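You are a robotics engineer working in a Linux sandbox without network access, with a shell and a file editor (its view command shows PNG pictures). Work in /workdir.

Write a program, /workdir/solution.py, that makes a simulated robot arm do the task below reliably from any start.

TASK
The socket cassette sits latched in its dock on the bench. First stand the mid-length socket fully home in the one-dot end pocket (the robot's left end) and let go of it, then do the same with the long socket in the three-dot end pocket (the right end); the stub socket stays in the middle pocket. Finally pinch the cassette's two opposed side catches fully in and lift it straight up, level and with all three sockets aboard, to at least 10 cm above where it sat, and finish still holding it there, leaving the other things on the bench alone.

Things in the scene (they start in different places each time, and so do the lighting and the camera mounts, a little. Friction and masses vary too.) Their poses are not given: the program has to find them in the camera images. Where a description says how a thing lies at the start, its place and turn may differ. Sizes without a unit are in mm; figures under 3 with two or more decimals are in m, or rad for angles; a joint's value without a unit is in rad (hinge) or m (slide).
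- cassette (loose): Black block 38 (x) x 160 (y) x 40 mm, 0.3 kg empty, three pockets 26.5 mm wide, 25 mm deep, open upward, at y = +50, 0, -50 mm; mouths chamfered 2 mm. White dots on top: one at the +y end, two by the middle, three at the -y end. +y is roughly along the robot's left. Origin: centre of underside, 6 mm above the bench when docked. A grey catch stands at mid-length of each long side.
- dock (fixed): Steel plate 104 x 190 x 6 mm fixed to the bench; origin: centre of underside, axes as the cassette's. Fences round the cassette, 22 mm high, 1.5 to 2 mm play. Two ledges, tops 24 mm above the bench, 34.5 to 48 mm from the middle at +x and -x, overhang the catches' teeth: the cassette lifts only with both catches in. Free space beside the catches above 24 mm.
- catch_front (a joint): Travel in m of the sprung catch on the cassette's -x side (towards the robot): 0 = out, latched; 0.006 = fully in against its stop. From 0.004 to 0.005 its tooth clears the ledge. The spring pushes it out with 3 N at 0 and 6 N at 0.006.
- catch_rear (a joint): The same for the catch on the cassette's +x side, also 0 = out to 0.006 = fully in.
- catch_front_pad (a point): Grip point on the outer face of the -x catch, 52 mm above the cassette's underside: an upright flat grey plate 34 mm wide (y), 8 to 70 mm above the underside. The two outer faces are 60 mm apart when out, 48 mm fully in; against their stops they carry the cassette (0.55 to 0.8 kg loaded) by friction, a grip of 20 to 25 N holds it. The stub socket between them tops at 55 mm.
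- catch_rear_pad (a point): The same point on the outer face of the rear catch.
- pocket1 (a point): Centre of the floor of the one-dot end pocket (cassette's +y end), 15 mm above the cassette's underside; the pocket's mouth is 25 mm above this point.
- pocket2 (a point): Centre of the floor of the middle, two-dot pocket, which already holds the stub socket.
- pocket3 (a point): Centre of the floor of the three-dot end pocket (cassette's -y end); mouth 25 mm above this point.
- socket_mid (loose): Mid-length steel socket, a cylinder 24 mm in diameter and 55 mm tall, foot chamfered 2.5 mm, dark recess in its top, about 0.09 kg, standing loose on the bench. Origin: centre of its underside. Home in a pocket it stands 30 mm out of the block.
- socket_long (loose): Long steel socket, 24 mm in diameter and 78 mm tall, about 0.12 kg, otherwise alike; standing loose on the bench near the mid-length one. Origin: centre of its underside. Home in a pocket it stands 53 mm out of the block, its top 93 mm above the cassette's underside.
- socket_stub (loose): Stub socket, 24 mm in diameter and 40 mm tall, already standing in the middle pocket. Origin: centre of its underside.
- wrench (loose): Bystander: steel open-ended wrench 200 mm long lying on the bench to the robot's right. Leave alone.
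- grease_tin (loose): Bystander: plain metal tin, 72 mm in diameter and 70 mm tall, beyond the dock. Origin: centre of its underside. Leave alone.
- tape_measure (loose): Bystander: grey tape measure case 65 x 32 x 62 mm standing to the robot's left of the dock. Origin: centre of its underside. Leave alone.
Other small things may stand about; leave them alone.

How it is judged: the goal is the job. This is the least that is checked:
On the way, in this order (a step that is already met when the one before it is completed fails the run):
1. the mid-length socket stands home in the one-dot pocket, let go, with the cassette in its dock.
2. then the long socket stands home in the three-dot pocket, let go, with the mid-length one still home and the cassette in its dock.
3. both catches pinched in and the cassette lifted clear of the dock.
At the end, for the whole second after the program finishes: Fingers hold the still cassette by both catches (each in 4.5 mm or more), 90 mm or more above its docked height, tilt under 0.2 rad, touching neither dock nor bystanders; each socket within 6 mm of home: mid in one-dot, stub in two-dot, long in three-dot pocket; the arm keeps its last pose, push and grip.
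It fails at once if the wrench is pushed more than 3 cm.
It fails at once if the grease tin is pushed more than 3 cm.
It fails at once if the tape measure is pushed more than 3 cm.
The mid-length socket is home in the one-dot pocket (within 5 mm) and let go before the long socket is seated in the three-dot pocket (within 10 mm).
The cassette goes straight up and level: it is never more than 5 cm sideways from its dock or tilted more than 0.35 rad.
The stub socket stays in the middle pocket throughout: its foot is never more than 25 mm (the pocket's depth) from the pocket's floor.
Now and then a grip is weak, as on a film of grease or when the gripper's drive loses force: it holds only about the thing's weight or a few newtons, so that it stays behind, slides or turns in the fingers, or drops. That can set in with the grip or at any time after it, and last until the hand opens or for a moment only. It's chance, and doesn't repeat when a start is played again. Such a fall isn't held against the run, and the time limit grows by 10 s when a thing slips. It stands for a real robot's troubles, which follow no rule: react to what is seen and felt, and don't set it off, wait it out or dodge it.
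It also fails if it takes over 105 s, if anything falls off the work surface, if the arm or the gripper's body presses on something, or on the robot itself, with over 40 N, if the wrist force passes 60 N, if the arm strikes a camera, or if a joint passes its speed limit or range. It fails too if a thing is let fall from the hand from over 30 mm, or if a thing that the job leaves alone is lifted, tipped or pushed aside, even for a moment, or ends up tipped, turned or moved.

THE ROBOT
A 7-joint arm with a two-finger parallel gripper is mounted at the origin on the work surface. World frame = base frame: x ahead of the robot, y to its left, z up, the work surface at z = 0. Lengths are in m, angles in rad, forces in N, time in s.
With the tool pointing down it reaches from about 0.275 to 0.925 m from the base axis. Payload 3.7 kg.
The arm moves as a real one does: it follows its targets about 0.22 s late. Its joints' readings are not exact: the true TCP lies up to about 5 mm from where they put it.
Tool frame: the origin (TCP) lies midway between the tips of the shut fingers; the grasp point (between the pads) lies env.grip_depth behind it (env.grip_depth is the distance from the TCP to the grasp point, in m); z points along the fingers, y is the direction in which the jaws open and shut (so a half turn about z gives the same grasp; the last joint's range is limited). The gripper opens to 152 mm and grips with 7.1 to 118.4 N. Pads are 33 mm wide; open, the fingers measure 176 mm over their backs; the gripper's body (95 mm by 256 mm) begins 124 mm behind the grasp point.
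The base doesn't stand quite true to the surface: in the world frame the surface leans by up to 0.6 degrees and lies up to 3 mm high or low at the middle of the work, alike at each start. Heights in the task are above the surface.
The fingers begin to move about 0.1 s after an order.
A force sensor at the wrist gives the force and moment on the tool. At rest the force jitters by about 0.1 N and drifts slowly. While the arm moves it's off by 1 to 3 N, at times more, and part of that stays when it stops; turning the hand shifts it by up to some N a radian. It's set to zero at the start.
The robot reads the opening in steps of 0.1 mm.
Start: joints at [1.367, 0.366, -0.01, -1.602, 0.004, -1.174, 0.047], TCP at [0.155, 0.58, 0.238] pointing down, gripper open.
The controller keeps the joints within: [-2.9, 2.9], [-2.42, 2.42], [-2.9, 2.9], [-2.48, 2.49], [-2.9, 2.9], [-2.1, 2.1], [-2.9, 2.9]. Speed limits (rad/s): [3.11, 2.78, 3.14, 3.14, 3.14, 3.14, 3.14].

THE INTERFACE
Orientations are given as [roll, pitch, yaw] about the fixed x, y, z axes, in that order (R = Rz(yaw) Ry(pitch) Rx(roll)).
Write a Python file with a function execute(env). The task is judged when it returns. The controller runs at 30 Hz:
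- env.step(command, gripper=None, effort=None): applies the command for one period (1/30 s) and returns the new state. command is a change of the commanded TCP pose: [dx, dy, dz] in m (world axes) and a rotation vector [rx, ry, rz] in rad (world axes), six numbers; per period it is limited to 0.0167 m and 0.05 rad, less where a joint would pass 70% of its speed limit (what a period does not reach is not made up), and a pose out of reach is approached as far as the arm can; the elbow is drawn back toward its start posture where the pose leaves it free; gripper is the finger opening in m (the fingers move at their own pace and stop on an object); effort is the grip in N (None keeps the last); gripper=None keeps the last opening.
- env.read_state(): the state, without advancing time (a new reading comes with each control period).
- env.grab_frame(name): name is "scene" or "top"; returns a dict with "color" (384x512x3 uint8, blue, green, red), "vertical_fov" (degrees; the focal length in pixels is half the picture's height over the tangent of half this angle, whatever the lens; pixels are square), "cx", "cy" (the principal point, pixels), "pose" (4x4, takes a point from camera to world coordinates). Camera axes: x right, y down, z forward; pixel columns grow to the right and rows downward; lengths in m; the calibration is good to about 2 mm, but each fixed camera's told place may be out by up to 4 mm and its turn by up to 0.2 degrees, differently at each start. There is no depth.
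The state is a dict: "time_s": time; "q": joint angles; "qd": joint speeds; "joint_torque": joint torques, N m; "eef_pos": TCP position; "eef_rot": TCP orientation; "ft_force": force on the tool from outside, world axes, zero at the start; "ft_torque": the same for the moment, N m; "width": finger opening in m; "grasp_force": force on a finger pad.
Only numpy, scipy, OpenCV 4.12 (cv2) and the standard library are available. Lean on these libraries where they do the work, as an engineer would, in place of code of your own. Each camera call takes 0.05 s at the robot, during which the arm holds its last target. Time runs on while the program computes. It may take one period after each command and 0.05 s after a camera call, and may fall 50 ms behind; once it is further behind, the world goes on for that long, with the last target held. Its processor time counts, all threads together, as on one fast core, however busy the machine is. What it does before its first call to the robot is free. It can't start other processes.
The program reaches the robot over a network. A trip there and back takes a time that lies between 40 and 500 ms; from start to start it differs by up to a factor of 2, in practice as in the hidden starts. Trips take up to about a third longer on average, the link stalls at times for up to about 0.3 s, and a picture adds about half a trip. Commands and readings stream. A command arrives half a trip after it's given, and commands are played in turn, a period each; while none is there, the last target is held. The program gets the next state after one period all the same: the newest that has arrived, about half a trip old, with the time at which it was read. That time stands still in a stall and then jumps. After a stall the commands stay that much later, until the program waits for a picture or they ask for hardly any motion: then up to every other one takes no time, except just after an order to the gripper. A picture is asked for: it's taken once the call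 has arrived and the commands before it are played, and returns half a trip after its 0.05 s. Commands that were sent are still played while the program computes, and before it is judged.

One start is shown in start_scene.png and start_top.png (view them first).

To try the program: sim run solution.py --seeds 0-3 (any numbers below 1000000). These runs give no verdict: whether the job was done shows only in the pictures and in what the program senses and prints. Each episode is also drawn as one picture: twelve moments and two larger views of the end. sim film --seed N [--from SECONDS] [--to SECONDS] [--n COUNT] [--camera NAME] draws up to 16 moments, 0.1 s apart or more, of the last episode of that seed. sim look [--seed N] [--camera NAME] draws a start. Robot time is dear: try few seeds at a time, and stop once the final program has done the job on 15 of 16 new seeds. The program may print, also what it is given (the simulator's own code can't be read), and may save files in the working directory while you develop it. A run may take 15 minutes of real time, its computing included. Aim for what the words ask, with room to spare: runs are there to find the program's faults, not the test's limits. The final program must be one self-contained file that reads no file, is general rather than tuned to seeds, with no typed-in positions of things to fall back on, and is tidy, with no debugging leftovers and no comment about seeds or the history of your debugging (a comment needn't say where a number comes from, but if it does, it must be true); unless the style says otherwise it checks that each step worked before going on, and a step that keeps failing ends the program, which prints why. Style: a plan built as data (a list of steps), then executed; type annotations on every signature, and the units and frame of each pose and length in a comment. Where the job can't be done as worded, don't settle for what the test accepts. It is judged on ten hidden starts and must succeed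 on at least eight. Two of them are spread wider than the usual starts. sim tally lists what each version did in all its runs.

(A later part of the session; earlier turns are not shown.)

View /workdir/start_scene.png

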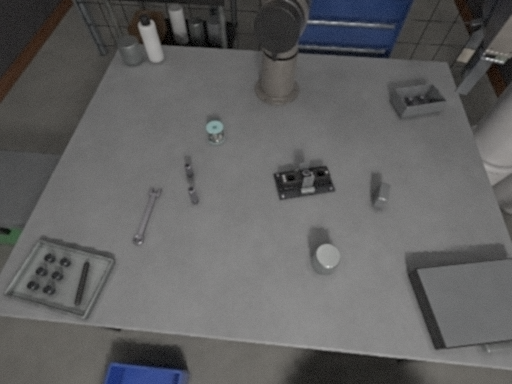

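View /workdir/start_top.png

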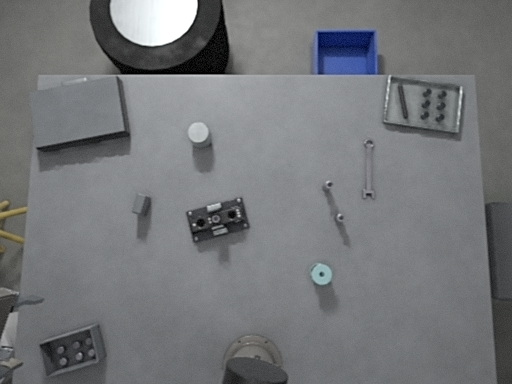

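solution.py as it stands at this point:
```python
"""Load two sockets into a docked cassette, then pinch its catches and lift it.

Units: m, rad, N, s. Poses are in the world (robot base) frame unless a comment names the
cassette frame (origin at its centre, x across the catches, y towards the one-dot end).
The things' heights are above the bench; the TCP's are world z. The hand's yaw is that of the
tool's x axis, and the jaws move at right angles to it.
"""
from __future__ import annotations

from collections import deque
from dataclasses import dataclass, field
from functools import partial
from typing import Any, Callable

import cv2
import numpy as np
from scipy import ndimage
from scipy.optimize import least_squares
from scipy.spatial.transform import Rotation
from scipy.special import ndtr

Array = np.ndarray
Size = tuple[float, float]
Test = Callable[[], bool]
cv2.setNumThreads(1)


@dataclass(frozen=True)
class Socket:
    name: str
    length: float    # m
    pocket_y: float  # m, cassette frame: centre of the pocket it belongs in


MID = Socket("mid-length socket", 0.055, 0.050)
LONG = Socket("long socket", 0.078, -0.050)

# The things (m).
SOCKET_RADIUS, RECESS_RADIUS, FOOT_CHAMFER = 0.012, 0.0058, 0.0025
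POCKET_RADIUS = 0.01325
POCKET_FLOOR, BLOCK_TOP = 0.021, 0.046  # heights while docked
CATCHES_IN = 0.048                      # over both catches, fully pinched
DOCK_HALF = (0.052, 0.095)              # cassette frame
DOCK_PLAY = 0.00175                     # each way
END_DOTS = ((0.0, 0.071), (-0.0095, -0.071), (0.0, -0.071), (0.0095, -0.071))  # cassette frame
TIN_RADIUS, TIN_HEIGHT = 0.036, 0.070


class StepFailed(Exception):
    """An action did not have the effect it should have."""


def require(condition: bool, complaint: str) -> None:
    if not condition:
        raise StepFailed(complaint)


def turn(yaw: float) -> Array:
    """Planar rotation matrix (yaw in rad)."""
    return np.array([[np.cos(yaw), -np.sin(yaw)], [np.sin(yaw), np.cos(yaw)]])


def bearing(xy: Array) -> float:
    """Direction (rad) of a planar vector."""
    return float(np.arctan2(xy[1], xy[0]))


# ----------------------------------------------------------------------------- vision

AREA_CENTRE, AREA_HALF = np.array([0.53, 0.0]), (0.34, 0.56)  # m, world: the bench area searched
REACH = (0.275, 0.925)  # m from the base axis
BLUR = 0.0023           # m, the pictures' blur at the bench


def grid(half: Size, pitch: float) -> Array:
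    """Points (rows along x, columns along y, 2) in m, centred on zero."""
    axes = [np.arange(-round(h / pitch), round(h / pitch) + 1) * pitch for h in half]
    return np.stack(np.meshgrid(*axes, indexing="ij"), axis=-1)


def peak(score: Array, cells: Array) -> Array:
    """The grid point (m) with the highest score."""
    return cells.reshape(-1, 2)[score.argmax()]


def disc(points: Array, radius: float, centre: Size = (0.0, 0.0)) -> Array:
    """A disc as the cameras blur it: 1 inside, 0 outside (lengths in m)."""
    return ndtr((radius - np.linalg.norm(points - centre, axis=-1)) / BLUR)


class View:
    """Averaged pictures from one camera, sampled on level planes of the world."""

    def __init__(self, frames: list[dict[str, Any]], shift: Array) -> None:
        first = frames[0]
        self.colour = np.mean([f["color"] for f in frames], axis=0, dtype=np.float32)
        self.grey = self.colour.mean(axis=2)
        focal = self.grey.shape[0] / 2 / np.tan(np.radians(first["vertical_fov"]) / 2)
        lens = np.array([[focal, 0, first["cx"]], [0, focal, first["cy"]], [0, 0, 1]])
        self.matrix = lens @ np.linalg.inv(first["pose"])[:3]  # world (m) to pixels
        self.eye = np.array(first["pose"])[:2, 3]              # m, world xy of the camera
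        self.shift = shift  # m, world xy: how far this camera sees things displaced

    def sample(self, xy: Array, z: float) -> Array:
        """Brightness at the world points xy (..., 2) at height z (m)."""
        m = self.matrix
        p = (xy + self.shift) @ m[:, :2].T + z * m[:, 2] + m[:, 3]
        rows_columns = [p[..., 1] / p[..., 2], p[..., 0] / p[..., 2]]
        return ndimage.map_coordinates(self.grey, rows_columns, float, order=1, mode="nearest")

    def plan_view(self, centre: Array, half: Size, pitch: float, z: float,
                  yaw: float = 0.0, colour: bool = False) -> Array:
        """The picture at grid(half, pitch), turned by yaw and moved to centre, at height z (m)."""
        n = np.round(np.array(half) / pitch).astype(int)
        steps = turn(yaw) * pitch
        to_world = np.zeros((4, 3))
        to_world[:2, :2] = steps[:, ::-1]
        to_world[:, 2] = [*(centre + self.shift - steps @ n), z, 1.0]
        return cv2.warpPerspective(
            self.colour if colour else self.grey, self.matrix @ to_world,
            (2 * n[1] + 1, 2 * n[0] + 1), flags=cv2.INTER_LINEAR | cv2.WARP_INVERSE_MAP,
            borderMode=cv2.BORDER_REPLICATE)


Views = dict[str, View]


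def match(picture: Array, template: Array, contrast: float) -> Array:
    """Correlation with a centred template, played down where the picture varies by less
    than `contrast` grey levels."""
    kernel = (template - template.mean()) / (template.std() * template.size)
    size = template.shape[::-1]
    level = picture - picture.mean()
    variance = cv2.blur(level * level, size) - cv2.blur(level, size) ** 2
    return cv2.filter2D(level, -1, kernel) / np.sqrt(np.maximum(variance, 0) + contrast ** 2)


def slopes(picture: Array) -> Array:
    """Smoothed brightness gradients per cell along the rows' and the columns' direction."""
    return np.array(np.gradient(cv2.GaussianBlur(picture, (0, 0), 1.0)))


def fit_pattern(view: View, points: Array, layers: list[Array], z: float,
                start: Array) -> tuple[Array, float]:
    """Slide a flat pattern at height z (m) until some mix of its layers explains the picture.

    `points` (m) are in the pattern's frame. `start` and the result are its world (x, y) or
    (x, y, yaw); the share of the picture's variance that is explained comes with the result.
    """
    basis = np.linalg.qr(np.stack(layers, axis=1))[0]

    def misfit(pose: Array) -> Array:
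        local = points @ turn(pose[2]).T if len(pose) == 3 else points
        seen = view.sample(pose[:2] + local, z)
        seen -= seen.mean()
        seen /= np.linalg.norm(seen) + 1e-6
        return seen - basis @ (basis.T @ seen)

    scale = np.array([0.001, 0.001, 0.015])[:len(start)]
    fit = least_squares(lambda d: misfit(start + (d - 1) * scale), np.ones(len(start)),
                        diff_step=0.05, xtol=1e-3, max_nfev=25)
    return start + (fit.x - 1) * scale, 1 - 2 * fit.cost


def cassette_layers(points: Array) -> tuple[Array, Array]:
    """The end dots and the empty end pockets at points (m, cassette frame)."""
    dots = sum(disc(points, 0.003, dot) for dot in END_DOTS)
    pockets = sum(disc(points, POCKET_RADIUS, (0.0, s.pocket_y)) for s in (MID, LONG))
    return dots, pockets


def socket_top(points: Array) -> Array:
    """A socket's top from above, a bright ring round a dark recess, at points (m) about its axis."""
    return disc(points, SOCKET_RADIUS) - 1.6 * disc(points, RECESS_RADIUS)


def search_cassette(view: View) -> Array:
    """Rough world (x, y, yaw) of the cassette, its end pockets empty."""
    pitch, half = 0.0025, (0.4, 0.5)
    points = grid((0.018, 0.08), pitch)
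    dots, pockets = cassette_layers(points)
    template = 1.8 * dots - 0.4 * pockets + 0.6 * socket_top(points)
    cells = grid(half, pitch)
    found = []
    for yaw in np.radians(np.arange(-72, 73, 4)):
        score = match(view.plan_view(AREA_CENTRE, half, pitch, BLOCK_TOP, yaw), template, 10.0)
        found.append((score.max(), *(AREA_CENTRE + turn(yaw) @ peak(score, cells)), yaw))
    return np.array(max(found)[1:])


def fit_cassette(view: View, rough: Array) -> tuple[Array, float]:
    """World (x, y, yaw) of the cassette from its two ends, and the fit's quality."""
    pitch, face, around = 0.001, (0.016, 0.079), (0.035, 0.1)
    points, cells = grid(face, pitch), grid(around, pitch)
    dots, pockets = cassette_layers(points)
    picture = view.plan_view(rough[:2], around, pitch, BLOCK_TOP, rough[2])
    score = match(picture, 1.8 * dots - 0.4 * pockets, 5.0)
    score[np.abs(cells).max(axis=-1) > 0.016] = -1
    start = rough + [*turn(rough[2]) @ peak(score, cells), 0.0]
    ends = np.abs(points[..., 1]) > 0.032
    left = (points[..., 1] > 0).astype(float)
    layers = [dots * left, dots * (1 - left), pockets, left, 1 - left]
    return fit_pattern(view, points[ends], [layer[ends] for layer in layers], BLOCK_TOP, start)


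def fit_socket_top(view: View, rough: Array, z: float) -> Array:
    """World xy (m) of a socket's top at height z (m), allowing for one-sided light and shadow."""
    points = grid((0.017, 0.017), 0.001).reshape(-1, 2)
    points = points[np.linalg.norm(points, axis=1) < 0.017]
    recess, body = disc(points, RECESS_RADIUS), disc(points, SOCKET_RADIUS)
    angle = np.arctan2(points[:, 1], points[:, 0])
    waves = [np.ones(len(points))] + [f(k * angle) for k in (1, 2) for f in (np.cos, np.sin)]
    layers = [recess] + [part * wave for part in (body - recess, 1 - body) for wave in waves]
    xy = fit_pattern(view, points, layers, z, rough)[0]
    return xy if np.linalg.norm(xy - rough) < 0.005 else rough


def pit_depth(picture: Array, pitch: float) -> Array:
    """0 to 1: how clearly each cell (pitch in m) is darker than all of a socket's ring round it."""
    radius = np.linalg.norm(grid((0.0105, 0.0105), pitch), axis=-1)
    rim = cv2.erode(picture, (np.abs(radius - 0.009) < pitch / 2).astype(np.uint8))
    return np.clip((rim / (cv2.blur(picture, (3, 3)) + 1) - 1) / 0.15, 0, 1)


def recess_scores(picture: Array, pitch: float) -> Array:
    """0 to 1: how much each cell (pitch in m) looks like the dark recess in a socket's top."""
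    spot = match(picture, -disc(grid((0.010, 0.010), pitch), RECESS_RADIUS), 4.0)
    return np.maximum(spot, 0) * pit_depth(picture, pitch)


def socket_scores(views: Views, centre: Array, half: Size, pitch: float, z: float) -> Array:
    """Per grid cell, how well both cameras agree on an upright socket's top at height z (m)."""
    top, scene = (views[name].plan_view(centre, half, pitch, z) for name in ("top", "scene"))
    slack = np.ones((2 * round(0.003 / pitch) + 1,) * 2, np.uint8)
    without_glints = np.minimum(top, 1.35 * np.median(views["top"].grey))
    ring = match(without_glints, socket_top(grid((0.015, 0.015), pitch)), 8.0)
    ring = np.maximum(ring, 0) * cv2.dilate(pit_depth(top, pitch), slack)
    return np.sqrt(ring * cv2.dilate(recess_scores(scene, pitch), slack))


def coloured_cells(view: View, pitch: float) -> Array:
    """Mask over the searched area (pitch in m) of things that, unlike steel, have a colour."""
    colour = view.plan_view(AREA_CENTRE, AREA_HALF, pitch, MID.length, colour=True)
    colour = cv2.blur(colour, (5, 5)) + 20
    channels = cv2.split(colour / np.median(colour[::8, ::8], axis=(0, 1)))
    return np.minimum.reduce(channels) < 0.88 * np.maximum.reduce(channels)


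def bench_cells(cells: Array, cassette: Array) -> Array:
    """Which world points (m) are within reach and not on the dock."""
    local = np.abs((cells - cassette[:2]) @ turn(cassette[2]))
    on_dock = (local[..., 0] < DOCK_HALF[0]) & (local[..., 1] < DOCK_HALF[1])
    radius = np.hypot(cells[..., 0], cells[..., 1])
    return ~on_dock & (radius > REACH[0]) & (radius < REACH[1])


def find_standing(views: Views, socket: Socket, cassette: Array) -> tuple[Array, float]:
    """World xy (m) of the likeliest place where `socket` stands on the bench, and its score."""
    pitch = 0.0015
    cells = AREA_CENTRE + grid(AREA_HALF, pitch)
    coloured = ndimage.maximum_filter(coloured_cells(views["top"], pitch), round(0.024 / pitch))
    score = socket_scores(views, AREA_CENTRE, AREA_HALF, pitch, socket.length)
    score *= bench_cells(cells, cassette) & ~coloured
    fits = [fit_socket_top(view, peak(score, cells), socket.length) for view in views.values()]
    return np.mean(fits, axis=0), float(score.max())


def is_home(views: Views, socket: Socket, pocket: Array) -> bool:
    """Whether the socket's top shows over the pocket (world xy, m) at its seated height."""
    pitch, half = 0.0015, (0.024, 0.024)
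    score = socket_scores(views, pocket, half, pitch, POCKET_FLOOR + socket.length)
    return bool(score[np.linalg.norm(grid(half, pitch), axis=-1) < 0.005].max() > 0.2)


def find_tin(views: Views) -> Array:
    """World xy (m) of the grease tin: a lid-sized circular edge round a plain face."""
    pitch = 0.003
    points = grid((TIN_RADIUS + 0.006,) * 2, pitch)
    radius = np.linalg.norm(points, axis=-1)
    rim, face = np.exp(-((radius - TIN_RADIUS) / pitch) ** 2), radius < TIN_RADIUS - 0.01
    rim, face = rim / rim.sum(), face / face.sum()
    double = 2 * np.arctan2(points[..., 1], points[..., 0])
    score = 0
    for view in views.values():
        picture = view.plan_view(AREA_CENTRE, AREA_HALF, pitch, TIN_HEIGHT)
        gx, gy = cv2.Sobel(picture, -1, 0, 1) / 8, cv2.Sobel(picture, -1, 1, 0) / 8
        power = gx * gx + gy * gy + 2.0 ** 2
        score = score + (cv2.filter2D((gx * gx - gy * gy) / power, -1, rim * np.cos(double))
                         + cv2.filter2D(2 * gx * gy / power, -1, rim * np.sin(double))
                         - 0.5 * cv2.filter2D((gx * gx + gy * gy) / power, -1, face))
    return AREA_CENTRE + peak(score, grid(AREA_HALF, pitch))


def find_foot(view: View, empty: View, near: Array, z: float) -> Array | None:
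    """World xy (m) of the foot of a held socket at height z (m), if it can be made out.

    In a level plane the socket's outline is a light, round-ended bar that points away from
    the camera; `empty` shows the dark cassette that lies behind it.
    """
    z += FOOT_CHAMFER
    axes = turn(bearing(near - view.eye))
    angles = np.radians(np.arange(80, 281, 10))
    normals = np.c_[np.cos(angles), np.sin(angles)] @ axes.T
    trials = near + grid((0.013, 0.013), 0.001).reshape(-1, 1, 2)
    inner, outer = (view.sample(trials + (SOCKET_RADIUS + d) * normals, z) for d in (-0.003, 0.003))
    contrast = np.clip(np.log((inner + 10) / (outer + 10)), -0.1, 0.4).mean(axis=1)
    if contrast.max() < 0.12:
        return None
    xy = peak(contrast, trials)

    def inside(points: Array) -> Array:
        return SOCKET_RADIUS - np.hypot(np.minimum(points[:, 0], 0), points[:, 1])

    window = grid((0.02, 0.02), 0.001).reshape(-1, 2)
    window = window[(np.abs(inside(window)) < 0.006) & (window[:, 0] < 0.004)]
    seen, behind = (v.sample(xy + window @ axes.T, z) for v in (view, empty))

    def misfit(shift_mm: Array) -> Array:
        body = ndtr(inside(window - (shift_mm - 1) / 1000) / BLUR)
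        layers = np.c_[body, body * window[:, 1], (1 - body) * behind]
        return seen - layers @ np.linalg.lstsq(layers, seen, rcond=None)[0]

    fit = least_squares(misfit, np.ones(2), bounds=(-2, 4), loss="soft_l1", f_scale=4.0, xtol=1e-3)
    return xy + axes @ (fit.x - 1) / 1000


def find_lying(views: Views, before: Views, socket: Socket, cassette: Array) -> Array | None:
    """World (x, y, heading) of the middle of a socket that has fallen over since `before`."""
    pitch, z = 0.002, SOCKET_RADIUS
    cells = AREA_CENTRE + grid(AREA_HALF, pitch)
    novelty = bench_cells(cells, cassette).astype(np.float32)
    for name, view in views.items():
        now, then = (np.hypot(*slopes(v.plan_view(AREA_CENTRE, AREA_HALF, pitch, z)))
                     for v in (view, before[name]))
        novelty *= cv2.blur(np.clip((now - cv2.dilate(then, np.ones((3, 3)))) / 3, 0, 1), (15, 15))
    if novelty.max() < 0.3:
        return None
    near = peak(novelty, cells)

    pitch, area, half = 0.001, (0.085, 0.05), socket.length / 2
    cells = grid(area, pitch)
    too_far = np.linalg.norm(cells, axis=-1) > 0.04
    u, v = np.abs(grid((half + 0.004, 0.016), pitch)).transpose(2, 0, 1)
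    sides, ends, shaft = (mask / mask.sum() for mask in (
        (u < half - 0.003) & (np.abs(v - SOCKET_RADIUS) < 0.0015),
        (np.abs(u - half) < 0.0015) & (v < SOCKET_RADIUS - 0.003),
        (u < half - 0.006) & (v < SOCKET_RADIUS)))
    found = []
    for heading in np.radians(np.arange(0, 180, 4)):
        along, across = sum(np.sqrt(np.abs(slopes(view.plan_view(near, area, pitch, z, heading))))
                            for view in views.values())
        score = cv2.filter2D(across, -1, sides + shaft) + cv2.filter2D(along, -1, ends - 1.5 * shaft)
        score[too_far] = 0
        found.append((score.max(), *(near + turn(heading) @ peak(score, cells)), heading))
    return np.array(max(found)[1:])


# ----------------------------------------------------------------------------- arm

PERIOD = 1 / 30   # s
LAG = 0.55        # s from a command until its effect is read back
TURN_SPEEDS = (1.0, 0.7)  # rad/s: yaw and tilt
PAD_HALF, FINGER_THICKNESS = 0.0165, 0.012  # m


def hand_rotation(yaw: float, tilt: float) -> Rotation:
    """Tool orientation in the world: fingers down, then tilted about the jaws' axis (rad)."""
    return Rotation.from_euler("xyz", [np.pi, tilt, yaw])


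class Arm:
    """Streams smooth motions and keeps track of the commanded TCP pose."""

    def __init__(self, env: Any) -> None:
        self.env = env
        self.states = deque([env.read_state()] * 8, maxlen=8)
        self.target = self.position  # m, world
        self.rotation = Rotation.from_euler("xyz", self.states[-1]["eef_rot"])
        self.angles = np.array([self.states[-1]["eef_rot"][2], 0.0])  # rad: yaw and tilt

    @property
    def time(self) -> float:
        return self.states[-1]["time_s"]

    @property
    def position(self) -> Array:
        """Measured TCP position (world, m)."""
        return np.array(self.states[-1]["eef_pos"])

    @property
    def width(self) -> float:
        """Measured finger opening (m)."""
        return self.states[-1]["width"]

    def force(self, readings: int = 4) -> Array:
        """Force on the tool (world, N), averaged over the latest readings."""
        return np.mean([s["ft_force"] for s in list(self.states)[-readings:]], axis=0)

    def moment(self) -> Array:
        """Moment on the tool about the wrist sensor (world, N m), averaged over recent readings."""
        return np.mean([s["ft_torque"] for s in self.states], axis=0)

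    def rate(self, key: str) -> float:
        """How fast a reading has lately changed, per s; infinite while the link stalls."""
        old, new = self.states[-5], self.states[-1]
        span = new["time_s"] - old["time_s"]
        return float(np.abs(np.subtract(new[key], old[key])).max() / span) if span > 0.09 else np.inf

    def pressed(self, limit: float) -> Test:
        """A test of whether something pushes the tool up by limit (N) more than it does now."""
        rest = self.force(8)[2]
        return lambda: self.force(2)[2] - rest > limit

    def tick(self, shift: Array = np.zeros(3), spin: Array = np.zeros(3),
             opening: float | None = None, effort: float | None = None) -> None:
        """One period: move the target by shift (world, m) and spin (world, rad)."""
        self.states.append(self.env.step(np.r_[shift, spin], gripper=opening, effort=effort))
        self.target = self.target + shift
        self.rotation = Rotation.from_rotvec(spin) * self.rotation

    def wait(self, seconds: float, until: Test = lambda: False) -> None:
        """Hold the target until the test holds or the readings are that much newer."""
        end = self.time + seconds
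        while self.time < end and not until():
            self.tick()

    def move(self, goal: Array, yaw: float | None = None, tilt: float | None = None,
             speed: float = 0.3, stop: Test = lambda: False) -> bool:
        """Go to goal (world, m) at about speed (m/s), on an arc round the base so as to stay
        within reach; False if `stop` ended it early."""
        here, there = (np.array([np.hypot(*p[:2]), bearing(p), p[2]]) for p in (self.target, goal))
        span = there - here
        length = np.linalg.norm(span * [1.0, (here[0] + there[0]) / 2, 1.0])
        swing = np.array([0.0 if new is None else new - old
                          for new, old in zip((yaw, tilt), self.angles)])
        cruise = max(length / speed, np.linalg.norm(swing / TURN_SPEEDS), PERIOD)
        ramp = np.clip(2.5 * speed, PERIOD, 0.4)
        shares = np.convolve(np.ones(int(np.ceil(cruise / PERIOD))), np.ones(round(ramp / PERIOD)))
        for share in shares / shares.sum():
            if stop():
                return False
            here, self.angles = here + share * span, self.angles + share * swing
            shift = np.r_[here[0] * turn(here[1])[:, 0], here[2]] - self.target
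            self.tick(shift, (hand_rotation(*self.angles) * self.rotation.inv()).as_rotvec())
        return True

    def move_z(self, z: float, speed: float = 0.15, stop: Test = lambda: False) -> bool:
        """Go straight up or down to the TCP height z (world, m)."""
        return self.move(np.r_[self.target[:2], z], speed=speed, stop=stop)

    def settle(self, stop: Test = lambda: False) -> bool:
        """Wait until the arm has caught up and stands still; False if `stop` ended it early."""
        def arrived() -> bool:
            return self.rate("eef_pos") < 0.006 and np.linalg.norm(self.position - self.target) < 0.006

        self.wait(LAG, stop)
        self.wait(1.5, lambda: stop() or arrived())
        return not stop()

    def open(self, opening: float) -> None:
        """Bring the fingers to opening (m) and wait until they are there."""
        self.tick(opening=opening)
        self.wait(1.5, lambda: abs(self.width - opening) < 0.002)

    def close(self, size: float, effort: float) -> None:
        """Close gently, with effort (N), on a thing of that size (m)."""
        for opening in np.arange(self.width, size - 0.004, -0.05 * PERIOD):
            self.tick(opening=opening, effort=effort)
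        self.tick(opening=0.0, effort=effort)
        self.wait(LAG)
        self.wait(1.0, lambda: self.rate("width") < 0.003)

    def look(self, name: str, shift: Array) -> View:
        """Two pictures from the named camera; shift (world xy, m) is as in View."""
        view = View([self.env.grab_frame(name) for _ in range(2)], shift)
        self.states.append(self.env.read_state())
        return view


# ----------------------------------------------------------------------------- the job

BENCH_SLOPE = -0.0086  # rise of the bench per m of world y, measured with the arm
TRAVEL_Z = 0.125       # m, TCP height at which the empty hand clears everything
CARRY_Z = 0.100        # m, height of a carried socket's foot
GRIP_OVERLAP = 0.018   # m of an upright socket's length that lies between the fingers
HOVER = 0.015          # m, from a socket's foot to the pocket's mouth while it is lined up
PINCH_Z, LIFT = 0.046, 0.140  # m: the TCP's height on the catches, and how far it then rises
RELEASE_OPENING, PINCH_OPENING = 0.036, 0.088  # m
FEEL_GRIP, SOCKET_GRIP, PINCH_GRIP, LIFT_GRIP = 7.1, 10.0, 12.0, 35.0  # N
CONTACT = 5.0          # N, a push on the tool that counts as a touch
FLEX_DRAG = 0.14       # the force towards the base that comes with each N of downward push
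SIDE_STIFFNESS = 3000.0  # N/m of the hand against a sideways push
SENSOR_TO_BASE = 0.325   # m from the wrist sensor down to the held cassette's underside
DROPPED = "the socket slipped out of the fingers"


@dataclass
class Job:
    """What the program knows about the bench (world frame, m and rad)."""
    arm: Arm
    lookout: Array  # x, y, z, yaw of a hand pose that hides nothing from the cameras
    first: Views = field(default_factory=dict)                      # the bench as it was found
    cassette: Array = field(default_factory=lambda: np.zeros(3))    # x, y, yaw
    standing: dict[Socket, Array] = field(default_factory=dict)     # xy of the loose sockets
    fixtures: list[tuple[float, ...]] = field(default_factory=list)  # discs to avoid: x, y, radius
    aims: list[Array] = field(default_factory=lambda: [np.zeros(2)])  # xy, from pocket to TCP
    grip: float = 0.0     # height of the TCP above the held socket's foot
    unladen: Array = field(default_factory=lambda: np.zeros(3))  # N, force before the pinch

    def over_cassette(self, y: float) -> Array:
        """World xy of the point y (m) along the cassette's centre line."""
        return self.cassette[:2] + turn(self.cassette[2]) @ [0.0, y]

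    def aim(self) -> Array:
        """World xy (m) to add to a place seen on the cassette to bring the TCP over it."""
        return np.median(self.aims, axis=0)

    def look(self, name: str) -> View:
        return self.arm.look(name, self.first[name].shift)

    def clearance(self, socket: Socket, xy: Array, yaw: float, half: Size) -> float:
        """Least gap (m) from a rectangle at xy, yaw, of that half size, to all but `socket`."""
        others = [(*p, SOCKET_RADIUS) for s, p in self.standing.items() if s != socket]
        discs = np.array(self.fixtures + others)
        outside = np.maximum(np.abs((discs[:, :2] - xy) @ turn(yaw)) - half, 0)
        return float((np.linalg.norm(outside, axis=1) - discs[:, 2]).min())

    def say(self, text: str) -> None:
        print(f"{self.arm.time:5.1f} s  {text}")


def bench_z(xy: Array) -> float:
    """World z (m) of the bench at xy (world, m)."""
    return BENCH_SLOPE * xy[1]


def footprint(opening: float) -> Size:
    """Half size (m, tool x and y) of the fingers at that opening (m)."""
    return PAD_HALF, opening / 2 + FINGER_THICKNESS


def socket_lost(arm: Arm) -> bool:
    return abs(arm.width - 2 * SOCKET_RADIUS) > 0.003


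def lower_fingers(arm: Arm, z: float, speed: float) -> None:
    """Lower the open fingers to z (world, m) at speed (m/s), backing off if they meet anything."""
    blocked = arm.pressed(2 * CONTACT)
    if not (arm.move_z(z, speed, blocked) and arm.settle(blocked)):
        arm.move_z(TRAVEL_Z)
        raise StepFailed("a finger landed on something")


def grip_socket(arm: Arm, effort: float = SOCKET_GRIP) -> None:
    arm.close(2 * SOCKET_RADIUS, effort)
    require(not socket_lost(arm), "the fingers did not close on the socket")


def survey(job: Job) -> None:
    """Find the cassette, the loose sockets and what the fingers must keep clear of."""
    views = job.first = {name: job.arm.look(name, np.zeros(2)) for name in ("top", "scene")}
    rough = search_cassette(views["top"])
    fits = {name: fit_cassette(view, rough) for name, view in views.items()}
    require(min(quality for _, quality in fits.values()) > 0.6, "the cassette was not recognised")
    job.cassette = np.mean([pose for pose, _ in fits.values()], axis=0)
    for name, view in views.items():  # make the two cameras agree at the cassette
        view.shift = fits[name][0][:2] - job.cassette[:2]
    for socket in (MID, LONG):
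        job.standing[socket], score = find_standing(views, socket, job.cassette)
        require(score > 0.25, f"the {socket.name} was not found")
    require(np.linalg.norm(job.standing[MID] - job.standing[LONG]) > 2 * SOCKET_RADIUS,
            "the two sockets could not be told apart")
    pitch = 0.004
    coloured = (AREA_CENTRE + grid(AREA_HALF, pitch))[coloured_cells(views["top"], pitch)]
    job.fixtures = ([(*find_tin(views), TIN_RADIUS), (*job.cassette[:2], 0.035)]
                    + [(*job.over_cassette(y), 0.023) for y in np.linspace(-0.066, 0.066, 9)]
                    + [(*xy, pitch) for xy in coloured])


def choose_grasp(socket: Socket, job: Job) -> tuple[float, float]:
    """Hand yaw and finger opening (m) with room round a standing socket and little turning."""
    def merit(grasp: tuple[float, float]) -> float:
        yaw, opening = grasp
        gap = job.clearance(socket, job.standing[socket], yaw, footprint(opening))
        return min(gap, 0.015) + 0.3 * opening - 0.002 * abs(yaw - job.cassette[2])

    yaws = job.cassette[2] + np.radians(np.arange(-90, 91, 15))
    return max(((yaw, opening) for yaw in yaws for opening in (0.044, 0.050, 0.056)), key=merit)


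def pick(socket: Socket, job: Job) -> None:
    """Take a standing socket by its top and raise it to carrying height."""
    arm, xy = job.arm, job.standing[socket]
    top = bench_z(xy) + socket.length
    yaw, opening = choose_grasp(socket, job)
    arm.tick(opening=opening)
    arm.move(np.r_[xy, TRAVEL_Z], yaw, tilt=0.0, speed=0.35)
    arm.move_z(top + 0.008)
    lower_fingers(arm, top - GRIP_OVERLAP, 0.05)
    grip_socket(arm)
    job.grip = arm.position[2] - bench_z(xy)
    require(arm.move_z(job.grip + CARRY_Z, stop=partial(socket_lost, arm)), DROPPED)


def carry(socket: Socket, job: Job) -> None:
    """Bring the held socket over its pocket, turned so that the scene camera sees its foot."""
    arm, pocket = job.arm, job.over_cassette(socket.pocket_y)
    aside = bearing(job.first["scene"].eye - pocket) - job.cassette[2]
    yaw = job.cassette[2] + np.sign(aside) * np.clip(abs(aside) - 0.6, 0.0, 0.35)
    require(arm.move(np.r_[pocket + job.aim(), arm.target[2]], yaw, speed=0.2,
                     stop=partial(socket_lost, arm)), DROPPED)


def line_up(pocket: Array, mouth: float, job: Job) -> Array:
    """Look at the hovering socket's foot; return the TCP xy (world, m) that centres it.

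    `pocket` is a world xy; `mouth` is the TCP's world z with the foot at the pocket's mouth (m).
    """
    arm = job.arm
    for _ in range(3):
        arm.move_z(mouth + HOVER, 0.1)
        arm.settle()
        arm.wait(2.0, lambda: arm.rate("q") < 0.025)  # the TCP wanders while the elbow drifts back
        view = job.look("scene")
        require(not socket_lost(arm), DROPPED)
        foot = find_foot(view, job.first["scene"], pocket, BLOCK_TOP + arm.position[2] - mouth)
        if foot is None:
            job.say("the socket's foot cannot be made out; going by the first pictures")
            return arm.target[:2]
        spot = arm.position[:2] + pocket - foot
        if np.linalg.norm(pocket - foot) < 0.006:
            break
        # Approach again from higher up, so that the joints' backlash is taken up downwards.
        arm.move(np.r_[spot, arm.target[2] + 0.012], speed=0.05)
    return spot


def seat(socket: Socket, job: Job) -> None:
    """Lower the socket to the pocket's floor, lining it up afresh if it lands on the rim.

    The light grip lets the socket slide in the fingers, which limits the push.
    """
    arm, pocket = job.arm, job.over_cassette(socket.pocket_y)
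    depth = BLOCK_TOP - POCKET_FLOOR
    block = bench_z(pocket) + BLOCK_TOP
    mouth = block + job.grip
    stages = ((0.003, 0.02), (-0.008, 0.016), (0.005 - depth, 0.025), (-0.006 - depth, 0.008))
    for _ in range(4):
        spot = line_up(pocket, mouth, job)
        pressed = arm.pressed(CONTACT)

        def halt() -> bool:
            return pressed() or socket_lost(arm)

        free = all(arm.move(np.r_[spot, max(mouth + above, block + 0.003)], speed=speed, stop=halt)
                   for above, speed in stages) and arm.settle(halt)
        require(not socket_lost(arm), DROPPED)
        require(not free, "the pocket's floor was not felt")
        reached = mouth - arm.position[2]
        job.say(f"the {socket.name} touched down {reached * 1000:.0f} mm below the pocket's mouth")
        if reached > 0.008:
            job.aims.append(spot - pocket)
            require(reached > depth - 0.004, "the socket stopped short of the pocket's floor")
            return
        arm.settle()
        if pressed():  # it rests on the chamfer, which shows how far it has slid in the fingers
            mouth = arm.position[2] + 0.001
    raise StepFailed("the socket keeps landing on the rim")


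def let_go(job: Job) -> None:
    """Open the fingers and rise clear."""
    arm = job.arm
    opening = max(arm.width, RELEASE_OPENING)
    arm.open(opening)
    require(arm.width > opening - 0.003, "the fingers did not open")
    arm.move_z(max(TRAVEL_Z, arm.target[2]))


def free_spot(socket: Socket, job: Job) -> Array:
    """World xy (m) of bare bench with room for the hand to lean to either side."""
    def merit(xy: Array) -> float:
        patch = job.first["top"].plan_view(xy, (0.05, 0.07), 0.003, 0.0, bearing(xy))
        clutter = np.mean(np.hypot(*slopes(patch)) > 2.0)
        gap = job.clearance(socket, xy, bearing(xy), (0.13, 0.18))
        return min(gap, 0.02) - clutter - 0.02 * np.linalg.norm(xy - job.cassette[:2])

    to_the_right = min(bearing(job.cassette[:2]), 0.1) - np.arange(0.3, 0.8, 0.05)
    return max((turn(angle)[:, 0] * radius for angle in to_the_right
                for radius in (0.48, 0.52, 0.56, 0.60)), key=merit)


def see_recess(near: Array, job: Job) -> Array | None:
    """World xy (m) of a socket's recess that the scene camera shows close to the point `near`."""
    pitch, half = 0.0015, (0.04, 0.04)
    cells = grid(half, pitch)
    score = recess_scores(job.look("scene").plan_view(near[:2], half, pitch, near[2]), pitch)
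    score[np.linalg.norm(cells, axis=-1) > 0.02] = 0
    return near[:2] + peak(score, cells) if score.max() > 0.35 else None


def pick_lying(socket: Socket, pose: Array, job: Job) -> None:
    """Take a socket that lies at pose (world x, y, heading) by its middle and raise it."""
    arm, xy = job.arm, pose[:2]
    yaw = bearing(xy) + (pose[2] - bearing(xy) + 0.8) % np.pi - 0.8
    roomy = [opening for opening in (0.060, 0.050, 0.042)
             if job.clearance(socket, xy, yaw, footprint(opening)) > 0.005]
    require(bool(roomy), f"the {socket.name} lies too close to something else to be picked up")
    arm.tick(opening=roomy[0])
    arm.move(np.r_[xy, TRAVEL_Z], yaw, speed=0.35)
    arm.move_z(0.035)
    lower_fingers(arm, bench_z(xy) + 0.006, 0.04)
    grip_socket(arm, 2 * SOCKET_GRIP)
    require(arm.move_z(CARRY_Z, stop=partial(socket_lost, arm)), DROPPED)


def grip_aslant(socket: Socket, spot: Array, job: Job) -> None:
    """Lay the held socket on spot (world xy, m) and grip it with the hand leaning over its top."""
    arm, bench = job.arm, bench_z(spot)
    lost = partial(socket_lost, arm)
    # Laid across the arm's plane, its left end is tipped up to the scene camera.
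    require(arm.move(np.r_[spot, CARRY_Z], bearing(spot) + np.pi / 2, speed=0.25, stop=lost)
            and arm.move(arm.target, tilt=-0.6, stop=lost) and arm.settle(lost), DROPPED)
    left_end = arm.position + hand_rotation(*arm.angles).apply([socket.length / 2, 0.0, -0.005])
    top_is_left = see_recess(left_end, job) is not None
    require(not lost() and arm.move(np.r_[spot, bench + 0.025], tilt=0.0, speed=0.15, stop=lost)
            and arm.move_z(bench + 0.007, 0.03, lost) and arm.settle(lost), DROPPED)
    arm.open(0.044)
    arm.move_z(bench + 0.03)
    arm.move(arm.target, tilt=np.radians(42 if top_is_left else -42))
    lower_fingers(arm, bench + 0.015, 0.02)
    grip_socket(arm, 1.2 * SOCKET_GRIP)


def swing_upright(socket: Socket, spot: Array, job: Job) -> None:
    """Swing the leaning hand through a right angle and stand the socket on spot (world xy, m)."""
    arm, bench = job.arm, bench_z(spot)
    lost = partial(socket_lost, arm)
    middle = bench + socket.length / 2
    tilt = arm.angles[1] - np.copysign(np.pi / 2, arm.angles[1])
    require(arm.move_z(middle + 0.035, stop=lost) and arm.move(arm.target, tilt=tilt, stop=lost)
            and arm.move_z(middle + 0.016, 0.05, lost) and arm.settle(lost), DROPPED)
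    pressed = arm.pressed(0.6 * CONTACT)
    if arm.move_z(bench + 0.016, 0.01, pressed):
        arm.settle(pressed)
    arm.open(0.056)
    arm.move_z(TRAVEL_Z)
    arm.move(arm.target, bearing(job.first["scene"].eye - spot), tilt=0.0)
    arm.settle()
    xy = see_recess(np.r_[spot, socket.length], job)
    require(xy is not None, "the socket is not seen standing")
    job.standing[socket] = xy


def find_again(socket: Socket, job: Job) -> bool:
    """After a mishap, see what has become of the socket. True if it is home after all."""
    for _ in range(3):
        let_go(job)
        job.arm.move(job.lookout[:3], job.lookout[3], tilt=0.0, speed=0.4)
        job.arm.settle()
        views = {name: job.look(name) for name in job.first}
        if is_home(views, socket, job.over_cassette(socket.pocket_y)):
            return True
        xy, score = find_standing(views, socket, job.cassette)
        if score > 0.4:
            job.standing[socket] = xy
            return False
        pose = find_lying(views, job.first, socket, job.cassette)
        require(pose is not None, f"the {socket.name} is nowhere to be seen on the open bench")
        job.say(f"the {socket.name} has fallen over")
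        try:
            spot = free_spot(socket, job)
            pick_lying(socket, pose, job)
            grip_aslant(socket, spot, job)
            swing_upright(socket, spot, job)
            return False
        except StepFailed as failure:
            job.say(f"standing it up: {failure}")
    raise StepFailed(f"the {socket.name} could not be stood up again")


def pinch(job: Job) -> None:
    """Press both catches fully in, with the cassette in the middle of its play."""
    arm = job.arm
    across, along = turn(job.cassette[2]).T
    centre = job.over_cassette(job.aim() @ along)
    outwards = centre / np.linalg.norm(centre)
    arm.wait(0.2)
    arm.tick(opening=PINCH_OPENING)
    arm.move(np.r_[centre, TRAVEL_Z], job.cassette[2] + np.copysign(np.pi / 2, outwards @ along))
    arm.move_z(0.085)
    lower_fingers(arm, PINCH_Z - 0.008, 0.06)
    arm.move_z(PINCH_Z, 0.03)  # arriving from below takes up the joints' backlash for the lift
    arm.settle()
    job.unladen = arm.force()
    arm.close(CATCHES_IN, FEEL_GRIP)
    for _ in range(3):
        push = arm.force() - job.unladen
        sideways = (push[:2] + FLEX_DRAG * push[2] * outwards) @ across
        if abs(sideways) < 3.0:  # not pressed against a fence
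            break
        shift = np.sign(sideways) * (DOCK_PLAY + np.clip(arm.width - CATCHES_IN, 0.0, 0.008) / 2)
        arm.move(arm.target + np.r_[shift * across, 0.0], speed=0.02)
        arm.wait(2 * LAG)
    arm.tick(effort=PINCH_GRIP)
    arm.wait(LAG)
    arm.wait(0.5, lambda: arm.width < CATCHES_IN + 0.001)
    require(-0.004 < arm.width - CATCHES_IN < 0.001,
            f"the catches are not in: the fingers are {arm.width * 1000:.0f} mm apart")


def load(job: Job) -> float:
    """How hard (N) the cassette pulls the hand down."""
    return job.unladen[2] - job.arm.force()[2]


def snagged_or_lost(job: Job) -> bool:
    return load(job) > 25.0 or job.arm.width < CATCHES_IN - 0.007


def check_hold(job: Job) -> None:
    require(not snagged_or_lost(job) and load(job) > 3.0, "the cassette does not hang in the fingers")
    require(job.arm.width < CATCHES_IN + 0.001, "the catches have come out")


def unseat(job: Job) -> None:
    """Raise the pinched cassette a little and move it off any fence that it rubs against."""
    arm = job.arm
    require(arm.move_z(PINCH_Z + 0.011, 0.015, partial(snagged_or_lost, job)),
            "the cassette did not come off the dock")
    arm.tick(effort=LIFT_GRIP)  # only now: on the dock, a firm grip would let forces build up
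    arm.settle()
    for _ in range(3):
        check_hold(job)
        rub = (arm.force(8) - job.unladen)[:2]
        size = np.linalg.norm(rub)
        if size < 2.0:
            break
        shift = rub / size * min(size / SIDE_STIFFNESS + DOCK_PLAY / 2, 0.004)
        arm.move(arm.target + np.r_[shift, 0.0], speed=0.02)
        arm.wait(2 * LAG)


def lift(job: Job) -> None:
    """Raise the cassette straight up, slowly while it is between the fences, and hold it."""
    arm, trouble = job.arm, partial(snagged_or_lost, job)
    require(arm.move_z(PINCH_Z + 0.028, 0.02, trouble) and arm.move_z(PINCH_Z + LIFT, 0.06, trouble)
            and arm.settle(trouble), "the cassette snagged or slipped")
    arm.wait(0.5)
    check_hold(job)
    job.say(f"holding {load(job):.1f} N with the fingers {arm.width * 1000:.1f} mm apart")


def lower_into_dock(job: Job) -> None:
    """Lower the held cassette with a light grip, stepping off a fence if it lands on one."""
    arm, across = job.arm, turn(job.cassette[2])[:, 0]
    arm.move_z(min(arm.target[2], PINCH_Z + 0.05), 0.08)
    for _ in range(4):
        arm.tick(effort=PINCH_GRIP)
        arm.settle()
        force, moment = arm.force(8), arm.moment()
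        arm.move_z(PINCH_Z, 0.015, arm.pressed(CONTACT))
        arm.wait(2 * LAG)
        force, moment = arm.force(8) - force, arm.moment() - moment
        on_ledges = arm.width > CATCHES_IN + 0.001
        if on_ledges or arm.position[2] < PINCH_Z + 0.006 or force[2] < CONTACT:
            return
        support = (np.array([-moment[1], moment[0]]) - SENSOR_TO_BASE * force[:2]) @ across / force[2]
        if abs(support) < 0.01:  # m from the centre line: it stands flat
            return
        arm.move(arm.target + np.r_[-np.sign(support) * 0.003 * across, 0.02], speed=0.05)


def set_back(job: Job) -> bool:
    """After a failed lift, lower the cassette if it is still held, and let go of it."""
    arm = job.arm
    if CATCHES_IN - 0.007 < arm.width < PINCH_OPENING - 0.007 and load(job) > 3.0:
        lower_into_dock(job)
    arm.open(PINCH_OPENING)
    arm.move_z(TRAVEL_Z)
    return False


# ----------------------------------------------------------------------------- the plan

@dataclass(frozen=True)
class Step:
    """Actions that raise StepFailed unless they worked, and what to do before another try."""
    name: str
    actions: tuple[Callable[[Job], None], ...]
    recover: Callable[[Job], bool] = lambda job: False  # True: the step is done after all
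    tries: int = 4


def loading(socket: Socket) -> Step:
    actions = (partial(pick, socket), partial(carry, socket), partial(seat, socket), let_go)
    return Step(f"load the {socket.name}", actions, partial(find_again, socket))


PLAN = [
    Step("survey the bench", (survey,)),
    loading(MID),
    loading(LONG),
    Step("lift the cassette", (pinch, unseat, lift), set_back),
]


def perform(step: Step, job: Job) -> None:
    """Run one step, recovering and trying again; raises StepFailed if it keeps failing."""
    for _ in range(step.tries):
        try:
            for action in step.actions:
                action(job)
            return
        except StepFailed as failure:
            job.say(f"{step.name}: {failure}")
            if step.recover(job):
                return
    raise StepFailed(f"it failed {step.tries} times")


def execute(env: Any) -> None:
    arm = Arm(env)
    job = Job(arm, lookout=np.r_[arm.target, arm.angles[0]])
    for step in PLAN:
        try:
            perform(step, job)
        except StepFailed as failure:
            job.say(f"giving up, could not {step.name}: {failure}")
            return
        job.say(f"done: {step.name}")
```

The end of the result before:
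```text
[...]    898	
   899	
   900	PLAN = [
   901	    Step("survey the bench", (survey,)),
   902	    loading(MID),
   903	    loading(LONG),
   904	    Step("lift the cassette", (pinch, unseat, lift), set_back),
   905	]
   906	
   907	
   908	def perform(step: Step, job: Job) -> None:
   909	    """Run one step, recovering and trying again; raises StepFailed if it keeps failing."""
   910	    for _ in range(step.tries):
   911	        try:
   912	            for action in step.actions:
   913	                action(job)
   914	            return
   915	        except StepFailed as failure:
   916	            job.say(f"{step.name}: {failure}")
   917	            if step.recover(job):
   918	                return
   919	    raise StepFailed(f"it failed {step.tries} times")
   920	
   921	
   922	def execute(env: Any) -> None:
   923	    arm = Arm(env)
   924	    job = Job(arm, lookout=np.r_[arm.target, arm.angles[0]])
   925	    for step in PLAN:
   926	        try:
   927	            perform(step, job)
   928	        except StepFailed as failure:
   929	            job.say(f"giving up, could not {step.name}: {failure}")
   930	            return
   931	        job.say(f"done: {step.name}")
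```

```bash
cd /workdir && python3 - <<'E'
s=open('solution.py').read()
def r(a,b):
    global s
    assert s.count(a)==1,a
    s=s.replace(a,b)
r('''    arm = job.arm
    for _ in range(3):
        arm.move_z(mouth + HOVER''','''    arm = job.arm
    for _ in range(4):
        arm.move_z(mouth + HOVER''')
r('"""A socket\'s top from above, a bright ring round a dark recess, at points (m) about its axis."""','"""A socket\'s top, a bright ring round a dark recess, at points (m) about its axis."""')
r('''        score = cv2.filter2D(across, -1, sides + shaft) + cv2.filter2D(along, -1, ends - 1.5 * shaft)
''','''        score = (cv2.filter2D(across, -1, sides + shaft)
                 + cv2.filter2D(along, -1, ends - 1.5 * shaft))
''')
r('''        return float(np.abs(np.subtract(new[key], old[key])).max() / span) if span > 0.09 else np.inf
''','''        change = float(np.abs(np.subtract(new[key], old[key])).max())
        return change / span if span > 0.09 else np.inf
''')
r('''            return self.rate("eef_pos") < 0.006 and np.linalg.norm(self.position - self.target) < 0.006
''','''            gap = np.linalg.norm(self.position - self.target)
            return self.rate("eef_pos") < 0.006 and gap < 0.006
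''')
r('''    require(not snagged_or_lost(job) and load(job) > 3.0, "the cassette does not hang in the fingers")
''','''    require(not snagged_or_lost(job) and load(job) > 3.0,
            "the cassette does not hang in the fingers")
''')
r('''        support = (np.array([-moment[1], moment[0]]) - SENSOR_TO_BASE * force[:2]) @ across / force[2]
''','''        leverage = np.array([-moment[1], moment[0]]) - SENSOR_TO_BASE * force[:2]
        support = leverage @ across / force[2]
''')
open('solution.py','w').write(s)
E
awk 'length>100{print FILENAME": "FNR}' solution.py; python3 -m pyflakes solution.py 2>&1 | head; for n in $(grep -oE "^[A-Z_, ]+ =" solution.py | tr -d '=,' ); do c=$(grep -c "\b$n\b" solution.py); [ $c -lt 2 ] && echo unused $n; done
cat part_inj.py; cat solution.py part_rec.py > dev.py; (cat dev.py; echo "SALT=1;WHEN=(42,80)"; cat part_inj.py) > inj.py; rm -f logs/*; sim run inj.py --seeds 21,24,27
```

```text

# test harness: drop a socket once, a pseudo-random time after it has left the bench
_step=_Rec.step
def _inj(s,c,gripper=None,effort=None):
    if not hasattr(s,'n'):
        g=np.random.default_rng(int(abs(s.fr[0][2]['pose'][1,3])*1e12)%10**8+SALT);s.n=0;s.which=g.integers(2);s.when=g.integers(*WHEN);s.k=-1;s.fired=False
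    if gripper==0.0: s.k+=1;s.n=0;s.up=False
    if s.k==s.which and not s.fired:
        if c[2]>5e-4:s.up=True
        if s.up:s.n+=1
        if s.n==s.when:print('INJECT',s.which,s.when)
        if s.when<=s.n<s.when+4:gripper=.03
        if s.n==s.when+4:gripper=0.0;s.fired=True
    return _step(s,c,gripper,effort)
_Rec.step=_inj
seed 21: ran (89.87 s, 0.47 s of it while the program computed)
  peaks (forces smoothed over 0.04 s; joint_speed as a share of its limit): {'wrist_N': 21.43, 'joint_speed': 0.45}
  printed:
      1.1 s  done: survey the bench
    INJECT 0 68
     11.6 s  load the mid-length socket: the socket slipped out of the fingers
     17.2 s  the mid-length socket has fallen over
     60.4 s  the mid-length socket touched down 25 mm below the pocket's mouth
     61.7 s  done: load the mid-length socket
     73.9 s  the long socket touched down 25 mm below the pocket's mouth
     75.0 s  done: load the long socket
     87.8 s  holding 6.4 N with the fingers 45.2 mm apart
     87.8 s  done: lift the cassette
    log 85727247
seed 24: ran (64.31 s, 0.27 s of it while the program computed)
  peaks (forces smoothed over 0.04 s; joint_speed as a share of its limit): {'wrist_N': 23.12, 'joint_speed': 0.28}
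  printed:
      1.7 s  done: survey the bench
     16.4 s  the mid-length socket touched down 23 mm below the pocket's mouth
     17.7 s  done: load the mid-length socket
     23.3 s  load the long socket: the socket slipped out of the fingers
    INJECT 1 60
     44.4 s  the long socket touched down 25 mm below the pocket's mouth
     45.7 s  done: load the long socket
     62.0 s  holding 7.5 N with the fingers 45.2 mm apart
     62.0 s  done: lift the cassette
    log 93565540
seed 27: ran (93.26 s, 0.47 s of it while the program computed)
  peaks (forces smoothed over 0.04 s; joint_speed as a share of its limit): {'wrist_N': 21.31, 'joint_speed': 0.35}
  printed:
      1.2 s  done: survey the bench
     17.3 s  the mid-length socket touched down 25 mm below the pocket's mouth
     18.5 s  done: load the mid-length socket
    INJECT 1 50
     27.1 s  load the long socket: the socket slipped out of the fingers
     32.4 s  the long socket has fallen over
     76.6 s  the long socket touched down 24 mm below the pocket's mouth
     77.7 s  done: load the long socket
     91.1 s  holding 5.6 N with the fingers 45.2 mm apart
     91.1 s  done: lift the cassette
    log 51564319
seed 21 drawn, picture: /workdir/pics/film_109_21.png
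seed 24 drawn, picture: /workdir/pics/film_109_24.png
seed 27 drawn, picture: /workdir/pics/film_109_27.png
3 run
```

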